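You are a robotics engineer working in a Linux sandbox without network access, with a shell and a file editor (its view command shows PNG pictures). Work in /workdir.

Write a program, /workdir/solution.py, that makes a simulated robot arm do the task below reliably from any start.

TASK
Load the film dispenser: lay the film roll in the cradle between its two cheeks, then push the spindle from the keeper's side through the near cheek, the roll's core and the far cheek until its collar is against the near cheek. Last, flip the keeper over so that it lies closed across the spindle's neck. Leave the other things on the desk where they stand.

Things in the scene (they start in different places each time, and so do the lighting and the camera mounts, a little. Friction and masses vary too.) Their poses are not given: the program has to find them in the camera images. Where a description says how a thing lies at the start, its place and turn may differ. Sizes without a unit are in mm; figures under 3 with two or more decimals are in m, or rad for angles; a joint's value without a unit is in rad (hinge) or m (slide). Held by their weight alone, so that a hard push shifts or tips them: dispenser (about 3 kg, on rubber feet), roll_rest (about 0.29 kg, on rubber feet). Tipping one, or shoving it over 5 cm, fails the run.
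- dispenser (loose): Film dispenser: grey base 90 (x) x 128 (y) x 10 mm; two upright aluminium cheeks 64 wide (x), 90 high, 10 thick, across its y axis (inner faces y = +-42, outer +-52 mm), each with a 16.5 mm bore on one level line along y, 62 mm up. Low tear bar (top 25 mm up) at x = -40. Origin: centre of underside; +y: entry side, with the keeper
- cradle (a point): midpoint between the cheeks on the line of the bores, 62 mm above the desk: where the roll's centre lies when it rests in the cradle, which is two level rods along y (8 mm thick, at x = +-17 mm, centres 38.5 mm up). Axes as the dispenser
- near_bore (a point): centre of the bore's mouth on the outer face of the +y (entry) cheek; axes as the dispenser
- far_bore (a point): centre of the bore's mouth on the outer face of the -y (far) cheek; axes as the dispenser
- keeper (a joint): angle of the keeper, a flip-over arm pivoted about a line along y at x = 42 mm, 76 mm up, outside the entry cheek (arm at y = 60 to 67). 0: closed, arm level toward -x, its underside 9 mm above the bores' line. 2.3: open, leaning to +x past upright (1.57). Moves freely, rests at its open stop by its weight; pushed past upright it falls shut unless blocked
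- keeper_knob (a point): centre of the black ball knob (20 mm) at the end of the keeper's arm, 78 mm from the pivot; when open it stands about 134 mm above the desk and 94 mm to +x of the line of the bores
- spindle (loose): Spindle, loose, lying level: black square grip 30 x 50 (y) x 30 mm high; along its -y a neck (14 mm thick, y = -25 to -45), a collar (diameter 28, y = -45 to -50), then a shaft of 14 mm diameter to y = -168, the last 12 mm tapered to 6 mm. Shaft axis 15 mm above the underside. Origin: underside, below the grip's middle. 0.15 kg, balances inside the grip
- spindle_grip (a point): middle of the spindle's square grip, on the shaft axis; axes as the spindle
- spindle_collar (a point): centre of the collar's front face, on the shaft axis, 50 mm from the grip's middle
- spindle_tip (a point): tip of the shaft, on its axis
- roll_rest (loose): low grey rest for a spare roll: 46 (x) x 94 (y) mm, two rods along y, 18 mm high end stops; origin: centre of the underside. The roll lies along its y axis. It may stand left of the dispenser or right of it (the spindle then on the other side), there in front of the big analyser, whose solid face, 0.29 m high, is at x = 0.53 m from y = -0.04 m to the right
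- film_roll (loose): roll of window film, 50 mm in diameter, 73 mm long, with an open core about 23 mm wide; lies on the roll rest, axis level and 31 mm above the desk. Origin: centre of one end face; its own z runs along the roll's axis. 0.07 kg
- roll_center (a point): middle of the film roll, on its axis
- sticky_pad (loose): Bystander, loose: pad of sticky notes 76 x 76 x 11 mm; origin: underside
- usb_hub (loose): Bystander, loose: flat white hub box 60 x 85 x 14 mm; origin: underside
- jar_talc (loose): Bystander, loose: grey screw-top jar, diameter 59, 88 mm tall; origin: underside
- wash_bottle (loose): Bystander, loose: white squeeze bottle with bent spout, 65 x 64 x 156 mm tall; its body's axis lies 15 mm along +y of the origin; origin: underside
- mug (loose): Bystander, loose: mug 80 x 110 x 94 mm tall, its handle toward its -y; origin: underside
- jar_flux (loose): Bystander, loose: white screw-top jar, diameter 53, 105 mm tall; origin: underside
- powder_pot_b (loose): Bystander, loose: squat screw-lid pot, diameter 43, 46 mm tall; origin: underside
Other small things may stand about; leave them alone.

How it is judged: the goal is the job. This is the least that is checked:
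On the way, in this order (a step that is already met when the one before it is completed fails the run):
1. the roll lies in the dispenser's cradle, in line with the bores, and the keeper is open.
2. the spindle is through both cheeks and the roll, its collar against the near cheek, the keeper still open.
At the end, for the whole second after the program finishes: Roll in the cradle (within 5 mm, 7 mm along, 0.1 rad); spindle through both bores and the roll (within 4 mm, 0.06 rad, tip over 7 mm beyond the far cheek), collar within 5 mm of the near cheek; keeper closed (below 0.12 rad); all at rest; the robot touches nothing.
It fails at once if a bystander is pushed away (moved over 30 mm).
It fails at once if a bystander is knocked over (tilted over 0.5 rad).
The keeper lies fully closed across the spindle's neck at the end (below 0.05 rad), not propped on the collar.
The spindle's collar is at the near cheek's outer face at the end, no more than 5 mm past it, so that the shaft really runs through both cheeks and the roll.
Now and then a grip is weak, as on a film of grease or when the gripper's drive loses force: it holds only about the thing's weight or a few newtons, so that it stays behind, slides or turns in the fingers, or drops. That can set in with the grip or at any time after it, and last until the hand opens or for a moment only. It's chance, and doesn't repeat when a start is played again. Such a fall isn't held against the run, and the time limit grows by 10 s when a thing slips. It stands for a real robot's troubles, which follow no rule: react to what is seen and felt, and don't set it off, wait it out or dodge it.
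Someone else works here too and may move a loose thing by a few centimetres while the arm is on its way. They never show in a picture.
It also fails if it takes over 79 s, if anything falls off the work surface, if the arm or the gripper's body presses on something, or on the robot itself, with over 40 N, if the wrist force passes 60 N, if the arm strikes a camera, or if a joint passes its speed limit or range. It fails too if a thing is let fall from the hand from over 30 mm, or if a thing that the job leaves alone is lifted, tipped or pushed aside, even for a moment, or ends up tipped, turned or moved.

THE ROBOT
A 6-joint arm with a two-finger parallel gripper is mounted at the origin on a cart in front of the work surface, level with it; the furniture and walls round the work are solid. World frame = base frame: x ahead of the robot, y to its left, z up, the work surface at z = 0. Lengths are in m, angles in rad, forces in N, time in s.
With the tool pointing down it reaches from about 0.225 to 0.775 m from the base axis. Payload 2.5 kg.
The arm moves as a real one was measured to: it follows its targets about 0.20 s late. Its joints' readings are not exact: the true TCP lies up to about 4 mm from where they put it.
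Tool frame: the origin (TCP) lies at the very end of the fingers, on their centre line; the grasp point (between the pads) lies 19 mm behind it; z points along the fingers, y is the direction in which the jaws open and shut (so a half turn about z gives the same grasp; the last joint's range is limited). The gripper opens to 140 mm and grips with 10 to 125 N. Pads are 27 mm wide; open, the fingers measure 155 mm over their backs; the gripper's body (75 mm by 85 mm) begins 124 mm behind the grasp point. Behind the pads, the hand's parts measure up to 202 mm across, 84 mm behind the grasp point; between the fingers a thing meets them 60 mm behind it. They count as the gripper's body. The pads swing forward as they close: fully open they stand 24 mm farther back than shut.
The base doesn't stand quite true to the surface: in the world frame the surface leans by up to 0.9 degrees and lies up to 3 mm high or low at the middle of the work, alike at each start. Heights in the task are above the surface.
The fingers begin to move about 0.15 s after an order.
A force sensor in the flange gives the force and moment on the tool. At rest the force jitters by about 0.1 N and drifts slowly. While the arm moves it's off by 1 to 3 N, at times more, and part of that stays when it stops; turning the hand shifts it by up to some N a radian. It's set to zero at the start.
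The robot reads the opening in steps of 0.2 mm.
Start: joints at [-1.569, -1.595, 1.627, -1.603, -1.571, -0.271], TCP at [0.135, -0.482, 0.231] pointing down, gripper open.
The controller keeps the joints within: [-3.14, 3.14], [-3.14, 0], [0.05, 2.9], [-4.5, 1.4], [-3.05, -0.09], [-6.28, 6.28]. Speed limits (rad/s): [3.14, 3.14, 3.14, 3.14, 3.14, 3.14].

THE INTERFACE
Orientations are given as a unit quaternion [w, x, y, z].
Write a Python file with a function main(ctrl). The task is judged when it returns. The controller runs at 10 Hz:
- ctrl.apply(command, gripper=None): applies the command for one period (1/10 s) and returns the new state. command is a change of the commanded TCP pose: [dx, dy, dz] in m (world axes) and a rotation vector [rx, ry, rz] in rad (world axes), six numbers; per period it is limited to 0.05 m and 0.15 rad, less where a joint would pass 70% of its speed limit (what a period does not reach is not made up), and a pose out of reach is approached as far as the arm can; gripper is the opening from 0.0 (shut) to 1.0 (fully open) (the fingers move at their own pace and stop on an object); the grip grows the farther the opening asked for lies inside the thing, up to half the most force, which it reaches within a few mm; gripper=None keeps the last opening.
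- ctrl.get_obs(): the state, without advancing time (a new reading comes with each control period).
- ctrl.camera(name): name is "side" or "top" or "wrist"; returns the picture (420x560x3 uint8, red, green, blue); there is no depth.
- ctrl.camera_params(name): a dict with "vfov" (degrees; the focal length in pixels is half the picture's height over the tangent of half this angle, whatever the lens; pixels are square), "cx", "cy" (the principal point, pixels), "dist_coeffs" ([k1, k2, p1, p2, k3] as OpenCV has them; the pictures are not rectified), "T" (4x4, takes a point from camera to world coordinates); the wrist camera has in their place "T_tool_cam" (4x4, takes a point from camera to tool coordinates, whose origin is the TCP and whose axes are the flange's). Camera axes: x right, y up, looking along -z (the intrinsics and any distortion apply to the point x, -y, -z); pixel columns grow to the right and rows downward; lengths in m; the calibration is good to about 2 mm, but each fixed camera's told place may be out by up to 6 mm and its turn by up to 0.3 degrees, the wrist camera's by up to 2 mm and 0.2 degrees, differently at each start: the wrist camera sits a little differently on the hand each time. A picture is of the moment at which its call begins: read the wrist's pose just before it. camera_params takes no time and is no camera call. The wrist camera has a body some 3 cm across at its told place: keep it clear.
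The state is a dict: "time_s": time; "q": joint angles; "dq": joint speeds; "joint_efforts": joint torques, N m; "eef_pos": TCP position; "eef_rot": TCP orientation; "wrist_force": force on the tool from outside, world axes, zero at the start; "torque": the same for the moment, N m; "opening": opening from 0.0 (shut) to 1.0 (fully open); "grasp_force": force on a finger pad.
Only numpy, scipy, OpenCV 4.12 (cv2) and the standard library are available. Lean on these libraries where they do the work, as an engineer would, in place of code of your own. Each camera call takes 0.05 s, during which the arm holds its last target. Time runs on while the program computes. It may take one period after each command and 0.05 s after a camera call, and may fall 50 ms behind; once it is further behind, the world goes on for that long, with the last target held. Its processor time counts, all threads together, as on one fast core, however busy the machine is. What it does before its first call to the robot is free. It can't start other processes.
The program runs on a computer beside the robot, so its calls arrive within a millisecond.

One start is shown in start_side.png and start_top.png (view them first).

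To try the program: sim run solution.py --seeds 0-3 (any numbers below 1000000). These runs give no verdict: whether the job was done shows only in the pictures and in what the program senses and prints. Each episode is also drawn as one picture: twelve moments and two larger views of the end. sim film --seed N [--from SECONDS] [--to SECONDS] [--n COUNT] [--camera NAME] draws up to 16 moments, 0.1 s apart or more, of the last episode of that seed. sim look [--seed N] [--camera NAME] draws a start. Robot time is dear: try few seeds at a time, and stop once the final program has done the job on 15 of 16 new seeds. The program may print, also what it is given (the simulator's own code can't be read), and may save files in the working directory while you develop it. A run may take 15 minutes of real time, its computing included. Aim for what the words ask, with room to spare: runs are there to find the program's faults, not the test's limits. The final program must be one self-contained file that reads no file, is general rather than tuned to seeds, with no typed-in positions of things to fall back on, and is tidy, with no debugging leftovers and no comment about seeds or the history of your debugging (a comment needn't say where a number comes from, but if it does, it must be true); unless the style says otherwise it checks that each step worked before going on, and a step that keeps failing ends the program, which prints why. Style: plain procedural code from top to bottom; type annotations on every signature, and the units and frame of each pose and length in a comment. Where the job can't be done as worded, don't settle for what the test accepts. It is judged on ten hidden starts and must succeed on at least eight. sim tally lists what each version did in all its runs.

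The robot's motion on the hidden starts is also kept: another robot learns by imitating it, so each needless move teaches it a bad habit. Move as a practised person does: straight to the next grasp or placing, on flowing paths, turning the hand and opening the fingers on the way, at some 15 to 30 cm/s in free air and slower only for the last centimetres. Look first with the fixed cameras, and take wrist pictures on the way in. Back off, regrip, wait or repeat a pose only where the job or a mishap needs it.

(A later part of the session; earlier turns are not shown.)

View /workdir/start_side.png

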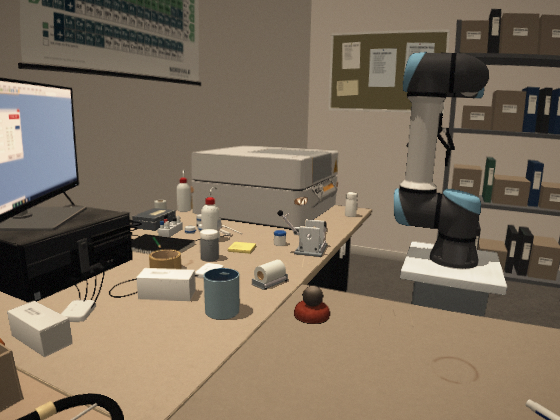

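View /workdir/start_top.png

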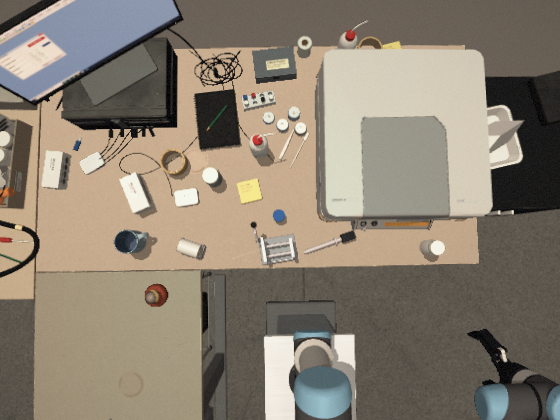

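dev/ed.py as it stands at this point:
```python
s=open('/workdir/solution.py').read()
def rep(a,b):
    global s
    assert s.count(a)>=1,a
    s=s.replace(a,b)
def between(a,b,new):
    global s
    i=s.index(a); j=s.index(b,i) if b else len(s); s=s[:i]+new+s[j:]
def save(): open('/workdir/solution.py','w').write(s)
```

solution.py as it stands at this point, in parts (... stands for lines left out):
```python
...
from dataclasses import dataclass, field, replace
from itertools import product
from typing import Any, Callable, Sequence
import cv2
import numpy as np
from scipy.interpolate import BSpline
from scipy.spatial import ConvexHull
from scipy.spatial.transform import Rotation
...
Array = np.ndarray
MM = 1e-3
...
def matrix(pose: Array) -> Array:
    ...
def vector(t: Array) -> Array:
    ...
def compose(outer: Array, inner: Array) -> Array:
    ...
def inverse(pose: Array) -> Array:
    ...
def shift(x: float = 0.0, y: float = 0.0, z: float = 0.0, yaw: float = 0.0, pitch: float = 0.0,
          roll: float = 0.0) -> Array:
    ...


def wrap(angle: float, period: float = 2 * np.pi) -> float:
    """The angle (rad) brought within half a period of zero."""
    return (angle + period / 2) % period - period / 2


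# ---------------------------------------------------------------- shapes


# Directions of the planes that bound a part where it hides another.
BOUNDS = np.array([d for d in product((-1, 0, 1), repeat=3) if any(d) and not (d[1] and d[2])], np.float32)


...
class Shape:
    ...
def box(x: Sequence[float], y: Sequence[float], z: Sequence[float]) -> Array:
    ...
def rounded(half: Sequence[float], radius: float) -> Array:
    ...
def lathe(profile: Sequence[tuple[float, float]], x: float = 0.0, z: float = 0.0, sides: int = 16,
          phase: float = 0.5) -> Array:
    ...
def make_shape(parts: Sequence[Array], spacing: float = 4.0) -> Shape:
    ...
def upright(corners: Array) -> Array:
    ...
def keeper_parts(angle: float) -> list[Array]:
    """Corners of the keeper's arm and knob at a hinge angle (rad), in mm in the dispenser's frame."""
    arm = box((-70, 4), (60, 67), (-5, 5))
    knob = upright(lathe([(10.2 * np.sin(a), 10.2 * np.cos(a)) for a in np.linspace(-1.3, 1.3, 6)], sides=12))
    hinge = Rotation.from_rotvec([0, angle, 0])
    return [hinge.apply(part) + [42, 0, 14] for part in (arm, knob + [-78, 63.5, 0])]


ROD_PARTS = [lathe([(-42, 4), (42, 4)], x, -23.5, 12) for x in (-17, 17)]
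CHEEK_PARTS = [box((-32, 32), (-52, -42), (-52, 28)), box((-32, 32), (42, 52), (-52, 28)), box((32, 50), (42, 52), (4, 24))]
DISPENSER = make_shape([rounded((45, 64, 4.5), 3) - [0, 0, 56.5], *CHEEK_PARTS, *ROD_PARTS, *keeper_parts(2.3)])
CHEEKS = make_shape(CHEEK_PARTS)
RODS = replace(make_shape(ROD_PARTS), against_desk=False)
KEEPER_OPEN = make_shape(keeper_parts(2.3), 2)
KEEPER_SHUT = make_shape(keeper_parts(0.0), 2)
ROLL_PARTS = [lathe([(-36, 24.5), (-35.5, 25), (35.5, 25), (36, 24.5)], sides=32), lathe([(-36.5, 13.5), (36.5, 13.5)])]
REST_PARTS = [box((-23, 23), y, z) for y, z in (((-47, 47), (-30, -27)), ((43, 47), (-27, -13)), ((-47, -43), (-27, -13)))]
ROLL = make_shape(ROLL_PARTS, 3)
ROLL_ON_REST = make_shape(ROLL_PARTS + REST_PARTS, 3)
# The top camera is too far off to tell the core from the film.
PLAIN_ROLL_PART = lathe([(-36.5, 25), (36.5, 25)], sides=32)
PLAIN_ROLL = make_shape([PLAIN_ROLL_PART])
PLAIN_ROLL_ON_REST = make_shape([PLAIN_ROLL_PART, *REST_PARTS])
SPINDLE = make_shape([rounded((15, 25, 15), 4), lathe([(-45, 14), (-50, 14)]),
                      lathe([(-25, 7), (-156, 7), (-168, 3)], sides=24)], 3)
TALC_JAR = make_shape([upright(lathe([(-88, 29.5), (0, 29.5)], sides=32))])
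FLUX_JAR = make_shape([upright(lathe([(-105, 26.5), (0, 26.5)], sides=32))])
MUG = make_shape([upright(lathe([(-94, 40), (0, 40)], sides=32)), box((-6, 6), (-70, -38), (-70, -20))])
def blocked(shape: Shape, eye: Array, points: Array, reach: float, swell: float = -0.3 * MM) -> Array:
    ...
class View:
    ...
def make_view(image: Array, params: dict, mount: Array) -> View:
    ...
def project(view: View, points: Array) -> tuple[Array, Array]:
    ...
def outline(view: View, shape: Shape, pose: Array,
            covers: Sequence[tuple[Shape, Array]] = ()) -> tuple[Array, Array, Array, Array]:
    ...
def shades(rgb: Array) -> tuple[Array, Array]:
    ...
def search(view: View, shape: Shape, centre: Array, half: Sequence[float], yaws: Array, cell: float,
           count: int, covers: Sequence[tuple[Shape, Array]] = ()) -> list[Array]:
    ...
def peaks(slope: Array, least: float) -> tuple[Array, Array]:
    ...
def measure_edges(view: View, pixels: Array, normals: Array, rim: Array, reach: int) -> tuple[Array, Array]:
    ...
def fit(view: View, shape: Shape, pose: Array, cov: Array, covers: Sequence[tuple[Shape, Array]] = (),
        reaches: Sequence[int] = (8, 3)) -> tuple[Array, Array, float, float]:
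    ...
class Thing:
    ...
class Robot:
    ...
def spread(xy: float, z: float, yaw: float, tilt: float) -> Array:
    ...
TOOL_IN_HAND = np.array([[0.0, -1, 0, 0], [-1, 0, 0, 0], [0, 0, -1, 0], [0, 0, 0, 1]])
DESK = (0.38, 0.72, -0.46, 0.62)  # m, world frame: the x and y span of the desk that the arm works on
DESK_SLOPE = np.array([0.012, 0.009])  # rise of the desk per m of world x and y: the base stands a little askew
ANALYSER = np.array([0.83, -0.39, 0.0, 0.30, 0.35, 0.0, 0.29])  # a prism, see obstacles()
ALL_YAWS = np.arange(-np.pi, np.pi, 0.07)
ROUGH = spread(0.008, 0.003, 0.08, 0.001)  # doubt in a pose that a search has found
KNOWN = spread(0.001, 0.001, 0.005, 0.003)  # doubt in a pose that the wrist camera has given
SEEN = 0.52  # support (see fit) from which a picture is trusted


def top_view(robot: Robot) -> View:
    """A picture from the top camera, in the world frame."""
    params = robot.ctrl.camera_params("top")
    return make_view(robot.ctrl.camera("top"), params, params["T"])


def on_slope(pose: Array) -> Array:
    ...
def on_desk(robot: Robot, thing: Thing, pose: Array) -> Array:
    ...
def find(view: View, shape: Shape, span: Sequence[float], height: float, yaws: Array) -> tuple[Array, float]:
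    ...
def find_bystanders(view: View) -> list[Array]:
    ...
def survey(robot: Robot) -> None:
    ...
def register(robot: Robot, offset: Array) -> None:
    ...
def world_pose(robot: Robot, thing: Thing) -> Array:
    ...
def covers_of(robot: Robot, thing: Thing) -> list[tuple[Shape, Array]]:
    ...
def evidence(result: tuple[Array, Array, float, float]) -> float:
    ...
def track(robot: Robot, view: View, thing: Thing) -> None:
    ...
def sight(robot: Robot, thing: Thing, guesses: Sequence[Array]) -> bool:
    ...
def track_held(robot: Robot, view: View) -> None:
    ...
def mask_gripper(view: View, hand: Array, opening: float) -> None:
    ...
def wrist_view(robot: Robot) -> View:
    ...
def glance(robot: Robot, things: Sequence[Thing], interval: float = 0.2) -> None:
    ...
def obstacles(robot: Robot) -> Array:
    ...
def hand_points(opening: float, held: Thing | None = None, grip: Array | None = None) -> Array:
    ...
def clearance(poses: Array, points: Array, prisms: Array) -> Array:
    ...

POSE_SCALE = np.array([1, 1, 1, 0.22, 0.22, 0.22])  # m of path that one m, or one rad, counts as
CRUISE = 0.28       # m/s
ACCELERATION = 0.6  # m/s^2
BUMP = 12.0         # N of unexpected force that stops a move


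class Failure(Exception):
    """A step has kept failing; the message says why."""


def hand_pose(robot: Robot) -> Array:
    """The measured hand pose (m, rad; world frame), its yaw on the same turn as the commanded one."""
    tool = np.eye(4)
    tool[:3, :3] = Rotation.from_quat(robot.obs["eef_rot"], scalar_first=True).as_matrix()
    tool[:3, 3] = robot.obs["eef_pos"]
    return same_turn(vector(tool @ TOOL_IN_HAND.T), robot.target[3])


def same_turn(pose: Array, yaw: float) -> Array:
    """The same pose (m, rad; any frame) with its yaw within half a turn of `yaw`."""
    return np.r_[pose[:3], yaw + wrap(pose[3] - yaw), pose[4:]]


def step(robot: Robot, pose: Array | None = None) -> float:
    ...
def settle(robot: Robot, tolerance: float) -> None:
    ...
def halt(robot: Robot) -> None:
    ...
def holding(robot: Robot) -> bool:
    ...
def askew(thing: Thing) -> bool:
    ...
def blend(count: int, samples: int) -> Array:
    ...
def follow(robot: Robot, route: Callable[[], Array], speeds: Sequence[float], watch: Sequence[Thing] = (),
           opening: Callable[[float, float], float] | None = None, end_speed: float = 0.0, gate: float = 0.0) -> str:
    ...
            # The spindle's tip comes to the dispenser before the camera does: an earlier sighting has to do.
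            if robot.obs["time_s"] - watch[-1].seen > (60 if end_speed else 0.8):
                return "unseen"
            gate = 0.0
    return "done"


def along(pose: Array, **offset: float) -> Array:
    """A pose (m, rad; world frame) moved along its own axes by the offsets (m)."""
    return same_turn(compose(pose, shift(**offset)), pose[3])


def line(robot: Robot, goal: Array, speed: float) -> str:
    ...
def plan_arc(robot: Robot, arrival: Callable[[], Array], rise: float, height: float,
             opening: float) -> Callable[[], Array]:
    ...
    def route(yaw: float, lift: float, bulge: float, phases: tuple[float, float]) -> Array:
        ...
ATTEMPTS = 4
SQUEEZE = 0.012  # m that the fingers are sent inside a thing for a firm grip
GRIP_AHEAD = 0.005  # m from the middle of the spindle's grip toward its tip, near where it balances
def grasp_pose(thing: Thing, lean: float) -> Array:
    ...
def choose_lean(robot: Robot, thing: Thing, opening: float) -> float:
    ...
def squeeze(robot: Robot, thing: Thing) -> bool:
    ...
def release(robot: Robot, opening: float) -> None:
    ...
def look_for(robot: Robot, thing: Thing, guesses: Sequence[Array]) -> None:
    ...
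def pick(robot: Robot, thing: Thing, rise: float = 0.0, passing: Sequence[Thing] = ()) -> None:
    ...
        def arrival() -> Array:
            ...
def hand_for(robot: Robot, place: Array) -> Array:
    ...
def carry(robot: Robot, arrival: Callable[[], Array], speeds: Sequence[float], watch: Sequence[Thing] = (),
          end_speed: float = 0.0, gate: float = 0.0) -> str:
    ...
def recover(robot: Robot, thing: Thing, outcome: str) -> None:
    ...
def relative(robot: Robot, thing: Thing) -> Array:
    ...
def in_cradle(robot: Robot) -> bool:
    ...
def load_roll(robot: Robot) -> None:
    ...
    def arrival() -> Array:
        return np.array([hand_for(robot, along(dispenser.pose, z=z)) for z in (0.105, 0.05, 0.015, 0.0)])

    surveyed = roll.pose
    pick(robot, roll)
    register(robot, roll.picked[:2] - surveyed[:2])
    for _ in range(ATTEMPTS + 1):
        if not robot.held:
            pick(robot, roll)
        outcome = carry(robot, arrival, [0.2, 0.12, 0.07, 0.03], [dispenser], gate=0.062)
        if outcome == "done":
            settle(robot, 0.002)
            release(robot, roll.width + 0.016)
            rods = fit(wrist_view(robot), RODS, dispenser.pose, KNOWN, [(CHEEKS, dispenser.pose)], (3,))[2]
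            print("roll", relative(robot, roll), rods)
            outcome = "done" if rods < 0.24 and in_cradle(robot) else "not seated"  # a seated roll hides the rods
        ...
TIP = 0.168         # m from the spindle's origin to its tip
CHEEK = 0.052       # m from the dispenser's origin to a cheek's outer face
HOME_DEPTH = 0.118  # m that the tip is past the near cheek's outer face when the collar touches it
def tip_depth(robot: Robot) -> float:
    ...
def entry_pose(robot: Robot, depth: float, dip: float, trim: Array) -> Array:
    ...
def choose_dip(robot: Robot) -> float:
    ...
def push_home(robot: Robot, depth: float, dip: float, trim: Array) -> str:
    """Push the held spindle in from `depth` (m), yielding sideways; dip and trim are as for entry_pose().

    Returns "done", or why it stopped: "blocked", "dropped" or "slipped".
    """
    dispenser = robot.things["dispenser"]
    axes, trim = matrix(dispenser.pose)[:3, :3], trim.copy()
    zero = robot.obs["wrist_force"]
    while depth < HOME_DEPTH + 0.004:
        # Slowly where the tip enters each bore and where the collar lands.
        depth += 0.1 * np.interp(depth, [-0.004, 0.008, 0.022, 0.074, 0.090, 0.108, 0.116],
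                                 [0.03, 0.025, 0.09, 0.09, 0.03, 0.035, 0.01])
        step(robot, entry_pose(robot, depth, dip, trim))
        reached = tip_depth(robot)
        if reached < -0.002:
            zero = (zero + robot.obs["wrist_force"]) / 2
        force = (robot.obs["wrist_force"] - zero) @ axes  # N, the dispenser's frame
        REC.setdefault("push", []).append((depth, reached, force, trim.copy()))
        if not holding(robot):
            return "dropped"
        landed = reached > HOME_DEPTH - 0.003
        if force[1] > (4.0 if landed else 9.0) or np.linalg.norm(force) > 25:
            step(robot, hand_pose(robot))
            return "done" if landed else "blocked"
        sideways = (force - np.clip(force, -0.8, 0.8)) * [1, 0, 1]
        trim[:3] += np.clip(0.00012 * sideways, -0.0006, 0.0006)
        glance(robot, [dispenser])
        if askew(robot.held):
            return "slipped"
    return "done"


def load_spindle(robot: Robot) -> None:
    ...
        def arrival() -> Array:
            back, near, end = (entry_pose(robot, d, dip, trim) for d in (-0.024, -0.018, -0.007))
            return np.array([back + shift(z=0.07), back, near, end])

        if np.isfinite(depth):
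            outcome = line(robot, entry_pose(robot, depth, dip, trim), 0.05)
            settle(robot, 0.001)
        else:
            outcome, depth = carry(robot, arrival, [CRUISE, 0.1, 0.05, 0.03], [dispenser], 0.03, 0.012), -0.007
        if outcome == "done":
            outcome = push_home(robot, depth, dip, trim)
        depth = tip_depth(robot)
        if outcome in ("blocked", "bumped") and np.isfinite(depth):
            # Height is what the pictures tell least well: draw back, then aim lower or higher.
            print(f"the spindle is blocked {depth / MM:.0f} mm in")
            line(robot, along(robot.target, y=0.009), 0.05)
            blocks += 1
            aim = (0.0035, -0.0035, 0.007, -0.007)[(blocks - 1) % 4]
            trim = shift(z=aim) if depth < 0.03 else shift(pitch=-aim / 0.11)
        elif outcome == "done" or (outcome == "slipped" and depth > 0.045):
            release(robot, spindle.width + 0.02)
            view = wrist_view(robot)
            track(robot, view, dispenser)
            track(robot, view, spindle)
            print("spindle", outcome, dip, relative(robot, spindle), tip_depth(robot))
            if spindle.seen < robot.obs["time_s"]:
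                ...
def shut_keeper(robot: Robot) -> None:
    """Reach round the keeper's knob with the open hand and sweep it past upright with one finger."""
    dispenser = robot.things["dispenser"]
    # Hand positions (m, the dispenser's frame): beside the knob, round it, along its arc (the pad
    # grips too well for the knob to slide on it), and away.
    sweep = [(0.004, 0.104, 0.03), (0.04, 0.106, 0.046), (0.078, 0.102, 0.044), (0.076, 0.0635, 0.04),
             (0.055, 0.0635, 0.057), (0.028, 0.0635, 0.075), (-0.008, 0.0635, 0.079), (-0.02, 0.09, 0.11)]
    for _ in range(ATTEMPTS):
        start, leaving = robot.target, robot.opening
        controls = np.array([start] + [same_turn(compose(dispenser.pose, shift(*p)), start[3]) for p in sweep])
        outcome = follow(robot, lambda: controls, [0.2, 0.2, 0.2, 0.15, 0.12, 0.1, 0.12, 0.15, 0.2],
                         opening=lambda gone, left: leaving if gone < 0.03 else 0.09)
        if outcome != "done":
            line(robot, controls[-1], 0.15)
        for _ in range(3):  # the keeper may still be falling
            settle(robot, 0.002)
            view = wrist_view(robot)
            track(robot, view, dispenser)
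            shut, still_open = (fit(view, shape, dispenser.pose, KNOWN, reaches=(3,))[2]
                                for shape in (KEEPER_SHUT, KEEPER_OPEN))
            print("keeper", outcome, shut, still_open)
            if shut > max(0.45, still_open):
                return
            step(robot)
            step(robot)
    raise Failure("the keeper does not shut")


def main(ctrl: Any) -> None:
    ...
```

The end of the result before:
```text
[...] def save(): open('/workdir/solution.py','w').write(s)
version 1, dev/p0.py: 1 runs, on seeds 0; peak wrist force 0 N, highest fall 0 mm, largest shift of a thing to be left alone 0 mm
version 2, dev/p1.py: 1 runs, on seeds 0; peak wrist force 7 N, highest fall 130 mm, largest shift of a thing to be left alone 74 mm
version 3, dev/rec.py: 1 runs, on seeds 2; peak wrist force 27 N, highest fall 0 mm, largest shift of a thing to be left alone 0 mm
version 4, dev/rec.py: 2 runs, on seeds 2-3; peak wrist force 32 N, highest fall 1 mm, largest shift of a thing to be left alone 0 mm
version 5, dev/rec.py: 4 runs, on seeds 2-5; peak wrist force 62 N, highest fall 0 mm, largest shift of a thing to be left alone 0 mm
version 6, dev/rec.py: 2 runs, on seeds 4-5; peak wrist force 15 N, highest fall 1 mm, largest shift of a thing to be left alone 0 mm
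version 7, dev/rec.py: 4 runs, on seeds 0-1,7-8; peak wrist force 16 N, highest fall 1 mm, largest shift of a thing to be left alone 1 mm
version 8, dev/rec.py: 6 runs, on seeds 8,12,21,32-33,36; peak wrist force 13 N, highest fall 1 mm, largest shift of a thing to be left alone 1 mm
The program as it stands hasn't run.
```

```bash
cd /workdir && sed -n 260,324p solution.py; cat dev/show.py dev/steps.py dev/pics.py; ls pics | tail -30
```

```text
        along = [x * np.float32(np.cos(k * np.pi / 8)) + y * np.float32(np.sin(k * np.pi / 8)) for x, y, _ in steps]
        bright, warm = (a * a * a * a * a * step[2] for a, step in zip(along, steps))
        responses[0, k] = responses[0, k + 8] = 100 * np.abs(bright)
        responses[1, k] = np.maximum(30 * np.abs(bright) + 100 * warm, 70 * np.abs(bright))
        responses[1, k + 8] = np.maximum(30 * np.abs(bright) - 100 * warm, 70 * np.abs(bright))
    found = []
    for yaw in yaws:
        pose = np.r_[centre[:3], yaw, centre[4:]]
        points, across, rim, lengths = outline(view, shape, pose, covers)
        if len(points) < 10:
            continue
        pick = np.searchsorted(np.cumsum(lengths), (np.arange(72) + 0.5) / 72 * lengths.sum())
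        rays = points[pick] - eye
        on_plane = eye[:2] + rays[:, :2] * (centre[2] - eye[2]) / rays[:, 2:]
        cells = np.clip(np.rint((on_plane - centre[:2]) / cell).astype(int) + margin, 0, 2 * margin)
        bins = np.rint(np.arctan2(across[pick, 1], across[pick, 0]) * 8 / np.pi).astype(int) % 16
        total = np.zeros((ny, nx), np.uint16)
        for (col, row), k, kind in zip(cells.tolist(), bins.tolist(), rim[pick].astype(int).tolist()):
            total += responses[kind, k, row:row + ny, col:col + nx]
        for _ in range(2):
            _, best, _, place = cv2.minMaxLoc(total)
            found.append((best, pose + shift(*cell * (np.array(place) - [nx // 2, ny // 2]))))
            cv2.circle(total, place, 4, 0, -1)
    distinct: list[Array] = []
    for _, pose in sorted(found, key=lambda item: -item[0]):
        if len(distinct) < count and all(np.linalg.norm(pose[:2] - other[:2]) > 3 * cell
                                         or abs(wrap(pose[3] - other[3])) > 0.3 for other in distinct):
            distinct.append(pose)
    return distinct


def peaks(slope: Array, least: float) -> tuple[Array, Array]:
    """Where each row peaks above `least`, and the peaks' fractional offsets (pixels)."""
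    before, here, after = slope[:, :-2], slope[:, 1:-1], slope[:, 2:]
    peak = (here > before) & (here >= after) & (here > least)
    return peak, np.where(peak, 0.5 * (after - before) / np.maximum(2 * here - before - after, 1e-6), 0)


def measure_edges(view: View, pixels: Array, normals: Array, rim: Array, reach: int) -> tuple[Array, Array]:
    """Edges within `reach` pixels along each normal: their offsets (pixels) and qualities (0 to 1).

    A silhouette is best placed where the desk's colour begins, which shading does not shift.
    """
    offsets = np.arange(-reach - 2, reach + 3)
    tangents = normals[:, ::-1] * [1, -1]
    line = pixels[:, None] + offsets[:, None] * normals[:, None]
    profile = sum(cv2.remap(view.image, (line + side * tangents[:, None]).astype(np.float32), None,
                            cv2.INTER_LINEAR, borderMode=cv2.BORDER_REPLICATE) for side in (-2, -1, 0, 1, 2)) / 5
    bright, warm = shades(profile)
    neutral = np.exp(np.median(warm[:, :reach + 1].min(axis=1)) + 0.02)
    bright, warm = bright[:, 4:] - bright[:, :-4], warm[:, 4:] - warm[:, :-4]
    slope = profile[:, 2:] - profile[:, :-2]
    any_peak, any_offset = peaks(np.linalg.norm(slope, axis=2), 9)
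    warm_peak, warm_offset = peaks(slope[..., 0] - neutral * slope[..., 2], 4)
    contrast = np.minimum(np.maximum(np.abs(bright), np.abs(warm)) / 0.12, 1)
    quality = np.c_[any_peak * contrast * np.where(rim[:, None], np.clip(0.2 + np.abs(bright), 0.5, 0.9), 1),
                    warm_peak * np.clip(warm / 0.12, 0, 1) * rim[:, None]]
    return np.c_[offsets[2:-2] + any_offset, offsets[2:-2] + warm_offset], quality


def fit(view: View, shape: Shape, pose: Array, cov: Array, covers: Sequence[tuple[Shape, Array]] = (),
        reaches: Sequence[int] = (8, 3)) -> tuple[Array, Array, float, float]:
    """Refine a pose (m, rad; the view's frame) with covariance `cov` on the picture's edges.

    Returns the pose, its covariance, the share of the visible outline that lies on an edge in the
from util import *
def load(k):
    if int(k)<10: return pickle.load(open('/workdir/data/run%s.pkl'%k,'rb'))
    d={n:[] for n in('steps','pics','tracks','push','misc','prints')}; f=open('/workdir/data/r%s/log.pkl'%k,'rb')
    while True:
        try: n,x=pickle.load(f)
        except Exception: break
        if n=='pics': x=(*x,np.load('/workdir/data/r%s/%d.npy'%(k,len(d[n])),mmap_mode='r'))
        d[n].append(x)
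    for m in d['misc']: d.update(m)
    return d
if __name__=='__main__':
  for k in sys.argv[1:]:
    d=load(k); print('RUN',k,{n:(p*1e3).round(0)[[0,1,3]].tolist() for n,p in d['survey'].items()})
    for t in d['tracks']:
        print('%3d %5.2f %-4s %s %s'%(t['pic'],t['t'],t['name'][:4],'H' if t['held'] else ' ','ok' if t['ok'] else '--'),' '.join('%7.1f'%x for x in t['pose']*1e3),'|',' '.join('%.2f/%.2f'%f[1:] for f in t['fits']),'%.0fms'%(t['ms']*1e3), ('wide dz %.1f dp %.0f'%tuple((t['fits'][1][0]-t['prior'])[[2,4]]*1e3) if t['held'] and len(t['fits'])>1 else ''))
    if 'push' in d:
        for dp,re,f,tr in d['push'][::2]: print('   push %.1f %.1f'%(dp*1e3,re*1e3),f.round(1),(tr[[0,2]]*1e3).round(2))
from show import *
d=load(sys.argv[1]); a,b=map(float,sys.argv[2:4])
for tg,op,o,h in d['steps']:
    if a<=o['time_s']<=b:
        hp=same_turn(vector(tool(o)@TOOL_IN_HAND.T),tg[3])
        print('%.2f'%o['time_s'],' '.join('%6.1f'%x for x in hp*1e3),'|',' '.join('%5.1f'%x for x in (tg-hp)*1e3),'| op %.0f %.1f gf %.0f'%(op*1e3,o['opening']*140,o['grasp_force']),o['wrist_force'].round(1),o['torque'].round(2),h)
from show import *
d=load(sys.argv[1]); ims=[]; SH={'roll':ROLL,'spindle':SPINDLE,'dispenser':DISPENSER}
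for i in map(int,sys.argv[2:]):
    n,o,im=d['pics'][i]; P=d['par'][n]
    v=view_of(d,i)
    it=[(ROLL_ON_REST if t.get('rest') else SH[t['name']],compose(t['hand'],t['pose']) if t['held'] else t['pose'],[(SH[a],b) for a,b in t['covers']]) for t in d['tracks'] if t['pic']==i]
    v.image[v.usable==0]+=(0,0,60); v.image=v.image.clip(0,255)
    ims.append(draw(v,it,1.7,(620,640),(290,185)) if n=='wrist' else draw(v,it,1.7,(620,640),(280,210))); cv2.putText(ims[-1],'%d t=%.2f'%(i,o['time_s']),(5,20),0,.7,(0,0,255),2)
grid(ims,3,'/workdir/pics/a.png')
b.png
film_11_4.png
film_11_5.png
film_15_0.png
film_15_1.png
film_15_7.png
film_15_8.png
film_21_12.png
film_21_21.png
film_21_32.png
film_21_33.png
film_21_36.png
film_21_8.png
film_2_0.png
film_3_2.png
film_5_2.png
film_5_3.png
film_9_2.png
film_9_3.png
film_9_4.png
film_9_5.png
look_1.png
look_2.png
look_3.png
look_4.png
look_5.png
look_6.png
part_0_2.png
part_1_5.png
part_2_4.png
```

```bash
cd /workdir/dev && cp ../solution.py sol_v8.py && cat > e.py <<'EOF'
from ed import *
rep('''        REC.setdefault("push", []).append((depth, reached, force, trim.copy()))\n''','')
rep('''            print("roll", relative(robot, roll), rods)\n''','')
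rep('''            print("spindle", outcome, dip, relative(robot, spindle), tip_depth(robot))\n''','')
rep('''            print("keeper", outcome, shut, still_open)\n''','')
f='''class Failure(Exception):
    """A step has kept failing; the message says why."""


'''
rep(f,'')
rep('''MM = 1e-3

''','''MM = 1e-3


'''+f)
i=s.index('def hand_pose(');j=s.index('def same_turn(');k=s.index('def step(')
import ed
s=ed.s
i=s.index('def hand_pose(');j=s.index('def same_turn(');k=s.index('def step(')
hp,st=s[i:j],s[j:k]
rep(hp+st,'')
al=s[s.index('def along('):s.index('def line(')]
rep(al,'')
rep('# ---------------------------------------------------------------- shapes',st+al+'# ---------------------------------------------------------------- shapes')
rep('def top_view(',hp+'def top_view(')
rep('''CHEEK_PARTS = [box((-32, 32), (-52, -42), (-52, 28)), box((-32, 32), (42, 52), (-52, 28)), box((32, 50), (42, 52), (4, 24))]''',
'''CHEEK_PARTS = [box((-32, 32), (-52, -42), (-52, 28)), box((-32, 32), (42, 52), (-52, 28)),
               box((32, 50), (42, 52), (4, 24))]''')
rep('''REST_PARTS = [box((-23, 23), y, z) for y, z in (((-47, 47), (-30, -27)), ((43, 47), (-27, -13)), ((-47, -43), (-27, -13)))]''',
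'''REST_PARTS = [box((-23, 23), (-47, 47), (-30, -27)), box((-23, 23), (43, 47), (-27, -13)),
              box((-23, 23), (-47, -43), (-27, -13))]''')
rep('''ROD_PARTS = [lathe''','''# Parts in mm, each in its thing's frame; the jars' and the mug's origin is the middle of the top.
ROD_PARTS = [lathe''')
save()
EOF
sed -i 's/^i=s.index(.def hand_pose(.);j=s.index(.def same_turn(.);k=s.index(.def step(.)$/&/' e.py && python3 e.py && cd .. && awk 'length>120{print FILENAME": "FNR}' solution.py; python3 -m pyflakes solution.py 2>&1 | head
cat >> dev/wrap_tail.py <<'EOF'
# ---- injected faults: dev/fault holds lines "name trigger value duration extra_mm"
_F=[l.split() for l in open('/workdir/dev/fault')] if os.path.exists('/workdir/dev/fault') else []
_F=[dict(name=a,trig=b,v=float(c),dur=float(d),extra=float(e),t0=None) for a,b,c,d,e in _F]
_robot=None; _g={}
def _apply(s,cmd,g=None):
    r=_robot; t=r.obs['time_s']
    if r.held: _g.setdefault(r.held.name,t)
    for f in _F:
        if f['t0'] is None and r.held and r.held.name==f['name']:
            if (f['trig']=='t' and t-_g[f['name']]>=f['v']) or (f['trig']=='depth' and tip_depth(r)>f['v']):
                f['t0']=t; f['w']=r.obs['opening']*.14; print('FAULT',f,hand_pose(r))
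        if f['t0'] is not None and t<f['t0']+f['dur']-1e-6: g=max(g,(f['w']+f['extra']*1e-3)/.14)
    return s.c.apply(cmd,g)
_C.apply=_apply
_ph=push_home
def push_home(robot,*a):
    r=_ph(robot,*a); print('push',r,a[:2],round(tip_depth(robot),4)); return r
_lf=look_for
def look_for(robot,thing,g):
    _lf(robot,thing,g); print('found',thing.name,thing.pose,'rest' if thing.shape is ROLL_ON_REST else '')
EOF
python3 dev/steps.py 17 3.5 16 | cut -c1-150 | awk 'NR%2==0'
```

```text
solution.py: 922
3.67  457.9 -208.6   17.7  410.0    4.0  -49.9 |   0.1  -0.0  -2.9  -0.1  -0.3  -0.1 | op 66 66.1 gf 0 [ 0.   0.4 -0.1] [-0.03  0.08  0.  ] None
3.88  457.9 -208.6   15.2  409.8    3.9  -49.9 |   0.0  -0.0  -0.4  -0.0  -0.1  -0.1 | op 38 56.1 gf 0 [-0.   0.4  0.3] [-0.04  0.08  0.  ] None
4.08  457.9 -209.0   15.6  409.6    2.8  -49.9 |  -0.3   0.2   5.2  -0.4   0.9  -0.1 | op 38 46.8 gf 62 [-1.3 -1.1  2.4] [-0.41  0.52 -0.01] roll
4.33  457.1 -208.7   26.3  407.4    4.9  -49.2 |  -1.1  -0.9  29.8  -8.8  -1.1  -0.0 | op 38 46.6 gf 62 [ 0.3  0.7 -2.4] [-0.05  0.09 -0.01] roll
4.53  456.1 -210.0   62.2  395.7    4.9  -48.6 |  -2.4  -0.8  47.1 -17.5  -0.7   0.7 | op 38 46.6 gf 62 [ 0.4 -0.9 -0.9] [-0.04  0.09 -0.  ] roll
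4.78  453.8 -211.5  117.5  374.1    4.9  -47.2 |  -3.5   0.7  54.3 -24.9  -0.4   1.2 | op 38 46.6 gf 62 [ 0.1 -0.1 -1.1] [-0.05  0.09  0.  ] roll
4.97  450.4 -209.2  174.0  343.0    4.7  -45.5 |  -8.3  13.0  49.4 -45.7   0.5   2.9 | op 38 46.6 gf 62 [ 0.6  0.2 -0.3] [-0.15  0.05 -0.02] roll
5.22  439.6 -188.8  226.1  280.2    5.4  -41.4 | -16.7  38.9  23.5 -84.0   1.0   5.5 | op 38 46.6 gf 62 [ 0.6 -1.9 -0.8] [-0.25  0.   -0.01] roll
5.42  424.1 -145.4  245.9  189.5    6.4  -35.6 |  -8.4  45.8   3.9 -89.6   1.2   6.2 | op 38 46.6 gf 62 [0.  0.5 1.3] [-0.03  0.16 -0.01] roll
5.67  420.5  -92.0  249.6   90.1    7.9  -28.5 |  15.5  45.6   0.3 -79.5   0.9   5.5 | op 38 46.6 gf 62 [-0.5 -0.2 -0.3] [-0.08  0.22 -0.01] roll
5.92  442.2  -42.7  250.1    1.8    9.2  -22.4 |  29.7  36.8  -0.2 -66.5   0.6   4.3 | op 38 46.6 gf 62 [-0.8 -1.6 -0.8] [-0.02  0.18 -0.03] roll
6.17  476.9   -3.2  249.3  -70.1   10.0  -17.7 |  30.9  30.5  -6.7 -53.4   0.6   3.7 | op 38 46.6 gf 62 [-1.3  0.  -0.6] [-0.02  0.1  -0.01] roll
6.42  511.1   29.2  239.1 -128.0   10.8  -13.9 |  23.2  22.4 -21.3 -39.3   0.5   3.0 | op 38 46.6 gf 62 [-0.1  0.3 -0.2] [ 0.    0.04 -0.02] roll
6.67  534.7   51.3  212.3 -167.2   11.4  -11.1 |   8.8   8.7 -31.3 -15.8   0.2   1.3 | op 38 46.6 gf 62 [ 0.3 -0.7  0.6] [ 0.07 -0.04 -0.03] roll
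6.92  542.9   59.2  176.7 -181.6   11.7   -9.9 |   0.9   1.4 -30.5  -2.6  -0.0   0.1 | op 38 46.6 gf 62 [ 0.6 -0.  -0.7] [ 0.04 -0.01 -0.04] roll
7.17  544.1   60.4  142.7 -184.4   11.7   -9.7 |   0.1   0.3 -27.0  -0.9  -0.0  -0.1 | op 38 46.6 gf 62 [ 0.8 -0.2 -0.2] [ 0.02  0.03 -0.04] roll
7.42  544.4   60.6  112.6 -185.5   11.7   -9.6 |   0.1   0.2 -23.2  -0.5   0.1  -0.3 | op 38 46.6 gf 62 [ 0.5 -0.8  0.1] [ 0.02  0.02 -0.03] roll
7.67  544.6   60.8   87.1 -186.5   11.8   -9.6 |   0.1   0.1 -18.5  -0.5  -0.0  -0.3 | op 38 46.6 gf 62 [ 1.1 -0.3  0. ] [ 0.01  0.02 -0.03] roll
7.92  544.8   60.8   67.2 -187.4   11.8   -9.6 |   0.2   0.0 -12.7  -0.6  -0.0  -0.3 | op 49 46.6 gf 62 [ 0.8 -0.4 -0.3] [ 0.    0.02 -0.03] roll
8.18  545.0   60.8   54.0 -188.5   11.8   -9.5 |   0.2  -0.0  -6.8  -0.8   0.0  -0.2 | op 49 49.4 gf 10 [ 1.1 -0.4 -0.4] [ 0.02  0.01 -0.03] roll
8.38  545.0   60.8   48.3 -189.1   11.7   -9.3 |   0.1   0.0  -1.2  -0.1   0.0  -0.5 | op 49 49.4 gf 10 [ 0.8 -0.8 -1. ] [ 0.02  0.02 -0.03] roll
8.57  545.2   60.8   47.4 -189.2   11.8   -9.8 |  -0.0   0.0  -0.2  -0.0  -0.0   0.1 | op 66 59.3 gf 0 [ 0.4 -0.9  0.3] [ 0.03  0.02 -0.05] None
8.82  544.9   60.7   50.6 -190.4   11.7   -8.9 |   0.0  -0.1  18.3 -10.1  -0.0  -0.7 | op 66 66.1 gf 0 [ 0.6 -0.8 -0.9] [ 0.02  0.04 -0.03] None
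9.03  545.0   60.5   73.9 -217.0   11.6   -9.0 |  -0.5  -0.3  33.0 -86.8  -0.4  -0.2 | op 66 66.1 gf 0 [ 1.1 -1.1 -0.8] [ 0.02  0.03 -0.03] None
9.28  544.5   60.6  110.1 -349.1   11.0   -9.1 |  -3.5   4.7  21.6 -205.8  -1.0   1.0 | op 46 56.1 gf 0 [ 0.5 -1.3  0.5] [-0.01 -0.   -0.05] None
9.47  540.2   67.0  129.9 -573.3   10.1   -8.4 |  -6.6  10.3   8.7 -225.6  -1.3   1.3 | op 46 46.0 gf 0 [ 1.1 -1.4  1. ] [ 0.01  0.02 -0.06] None
9.72  532.3   79.9  138.3 -832.8    8.8   -7.0 |  -8.4  14.0   1.7 -228.2  -1.3   1.1 | op 46 46.0 gf 0 [ 0.6 -1.7 -0.1] [ 0.01  0.   -0.07] None
9.93  523.4   95.0  139.7 -1074.9    7.5   -5.6 |  -8.6  14.3   0.3 -226.3  -1.2   0.7 | op 46 46.0 gf 0 [ 0.8 -2.6 -0.4] [ 0.07  0.02 -0.09] None
10.18  513.5  111.8  140.0 -1337.8    6.2   -4.6 |  -9.0  15.0  -0.0 -231.1  -1.2   0.9 | op 46 46.0 gf 0 [-0.1 -3.5  0.4] [ 0.05 -0.01 -0.09] None
10.43  503.4  129.1  140.0 -1602.7    4.9   -3.5 |  -9.0  15.2  -0.0 -232.1  -1.3   0.9 | op 46 46.0 gf 0 [-0.8 -2.8  0.1] [ 0.06 -0.02 -0.11] None
10.68  493.2  146.5  140.0 -1868.5    3.7   -2.3 |  -9.0  15.3  -1.0 -232.2  -1.4   0.8 | op 46 46.0 gf 0 [-0.8 -3.1  0.7] [ 0.05 -0.05 -0.1 ] None
10.93  483.2  164.0  137.3 -2132.7    2.5   -1.0 |  -8.7  14.8 -10.8 -224.0  -1.5   0.6 | op 46 46.0 gf 0 [-1.9 -2.7  0.7] [ 0.05 -0.05 -0.09] None
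11.18  475.0  179.3  118.7 -2361.6    1.6    0.5 |  -3.4   4.8 -37.0 -77.1  -1.1  -0.5 | op 46 46.0 gf 0 [-1.7 -2.7  1.1] [ 0.1  -0.01 -0.1 ] None
11.43  472.4  183.7   77.3 -2430.7    0.7    0.2 |  -0.8   0.3 -32.4  -8.0  -0.2  -0.2 | op 46 46.0 gf 0 [-2.6 -2.2  0.3] [ 0.08 -0.04 -0.09] None
11.68  471.9  183.8   42.8 -2438.4    0.5   -0.1 |  -0.4  -0.1 -21.6  -1.1  -0.0   0.1 | op 46 46.0 gf 0 [-1.9 -2.2  0. ] [ 0.06 -0.05 -0.1 ] None
11.93  471.6  183.6   19.9 -2439.4    0.4   -0.0 |  -0.2  -0.2 -14.3  -0.1   0.0   0.0 | op 46 46.0 gf 0 [-2.2 -2.8  0.2] [ 0.07 -0.04 -0.08] None
12.18  471.4  183.3    5.4 -2439.4    0.3   -0.1 |  -0.0  -0.1  -4.3   0.1   0.1   0.1 | op 46 46.0 gf 0 [-2.2 -2.3  0.2] [ 0.06 -0.06 -0.08] None
12.38  471.3  183.2    1.7 -2439.3    0.4   -0.1 |   0.1  -0.0  -0.6   0.1   0.1   0.1 | op 18 46.0 gf 0 [-2.4 -2.6 -0. ] [ 0.06 -0.05 -0.09] None
12.57  471.7  183.2    1.5 -2439.2    1.0    0.9 |  -0.3  -0.1  -0.5  -0.0  -0.6  -0.9 | op 18 27.7 gf 63 [-3.8 -2.4  8. ] [ 0.01  0.47 -0.08] None
12.82  471.1  183.2    5.3 -2436.3    0.1   -0.6 |   0.2   0.0  13.1  16.2   0.4   0.5 | op 18 27.7 gf 62 [-2.  -2.  -2.1] [ 0.06 -0.07 -0.08] spindle
13.03  471.3  183.2   25.8 -2398.9   -0.1   -1.3 |   0.1   0.0  35.5  85.3   1.1   0.7 | op 18 27.7 gf 62 [-2.1 -2.8 -2.5] [ 0.07 -0.07 -0.1 ] spindle
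13.28  472.3  183.5   72.3 -2272.9    1.4   -0.5 |   1.6   2.1  30.2 126.6   0.3  -0.8 | op 18 27.7 gf 62 [-2.9 -3.5 -1.1] [ 0.05 -0.03 -0.1 ] spindle
13.47  476.7  187.9  103.6 -2103.4    2.1   -1.4 |   8.7   8.8  21.1 212.8   0.8  -1.1 | op 18 27.7 gf 62 [-2.2 -3.1 -1.2] [ 0.05 -0.02 -0.1 ] spindle
13.72  489.1  199.9  124.8 -1834.8    3.3   -2.5 |  10.2   9.9   5.1 182.4   0.6  -1.0 | op 18 27.7 gf 62 [-1.8 -3.6 -1.1] [ 0.07 -0.01 -0.11] spindle
13.93  501.7  211.9  129.2 -1616.9    4.1   -3.7 |  14.0  13.5   0.8 228.2   1.0  -1.1 | op 18 27.7 gf 62 [-0.8 -2.8 -1. ] [ 0.08 -0.03 -0.1 ] spindle
14.18  519.1  228.5  129.9 -1334.8    5.1   -4.8 |  11.5  10.8   0.1 182.6   1.0  -1.1 | op 18 27.7 gf 62 [ 0.1 -2.3 -1.1] [ 0.07 -0.02 -0.09] spindle
14.43  535.4  243.8  130.0 -1076.4    6.2   -6.0 |  12.1  11.0   0.0 186.3   1.1  -1.2 | op 18 27.7 gf 62 [-0.6 -2.3 -1.9] [ 0.07  0.01 -0.08] spindle
14.68  552.2  259.3  129.9 -814.5    7.3   -7.2 |  12.1  11.1   0.0 187.4   1.1  -1.3 | op 18 27.7 gf 62 [-0.7 -2.  -1.5] [ 0.07  0.01 -0.08] spindle
14.93  569.1  274.9  128.4 -552.1    8.6   -8.4 |  11.8  10.8  -4.6 182.1   0.9  -1.3 | op 18 27.7 gf 62 [-0.3 -1.  -0.8] [ 0.06  0.01 -0.05] spindle
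15.18  584.8  289.2  115.8 -311.9    9.8   -9.7 |   7.8   6.6 -22.0 113.2   0.2  -0.6 | op 18 27.7 gf 62 [-0.1 -0.7 -0.8] [ 0.09 -0.01 -0.04] spindle
15.43  591.6  295.0   81.8 -211.3    9.6   -9.5 |   0.8  -0.2 -22.8  13.8   0.3  -0.9 | op 18 27.7 gf 62 [ 1.  -1.5 -1.9] [ 0.07  0.   -0.03] spindle
15.68  591.6  292.0   55.5 -198.8    9.4   -9.2 |  -1.0  -6.5  -5.6   1.8   0.4  -1.2 | op 18 27.7 gf 62 [ 1.3 -0.1 -1.6] [ 0.08  0.01 -0.03] spindle
15.93  590.0  283.2   50.2 -197.1    9.6   -9.8 |  -0.7  -4.6  -0.3   0.6   0.2  -0.6 | op 18 27.7 gf 62 [ 0.4 -0.3 -1.5] [ 0.01  0.03 -0.03] spindle
```

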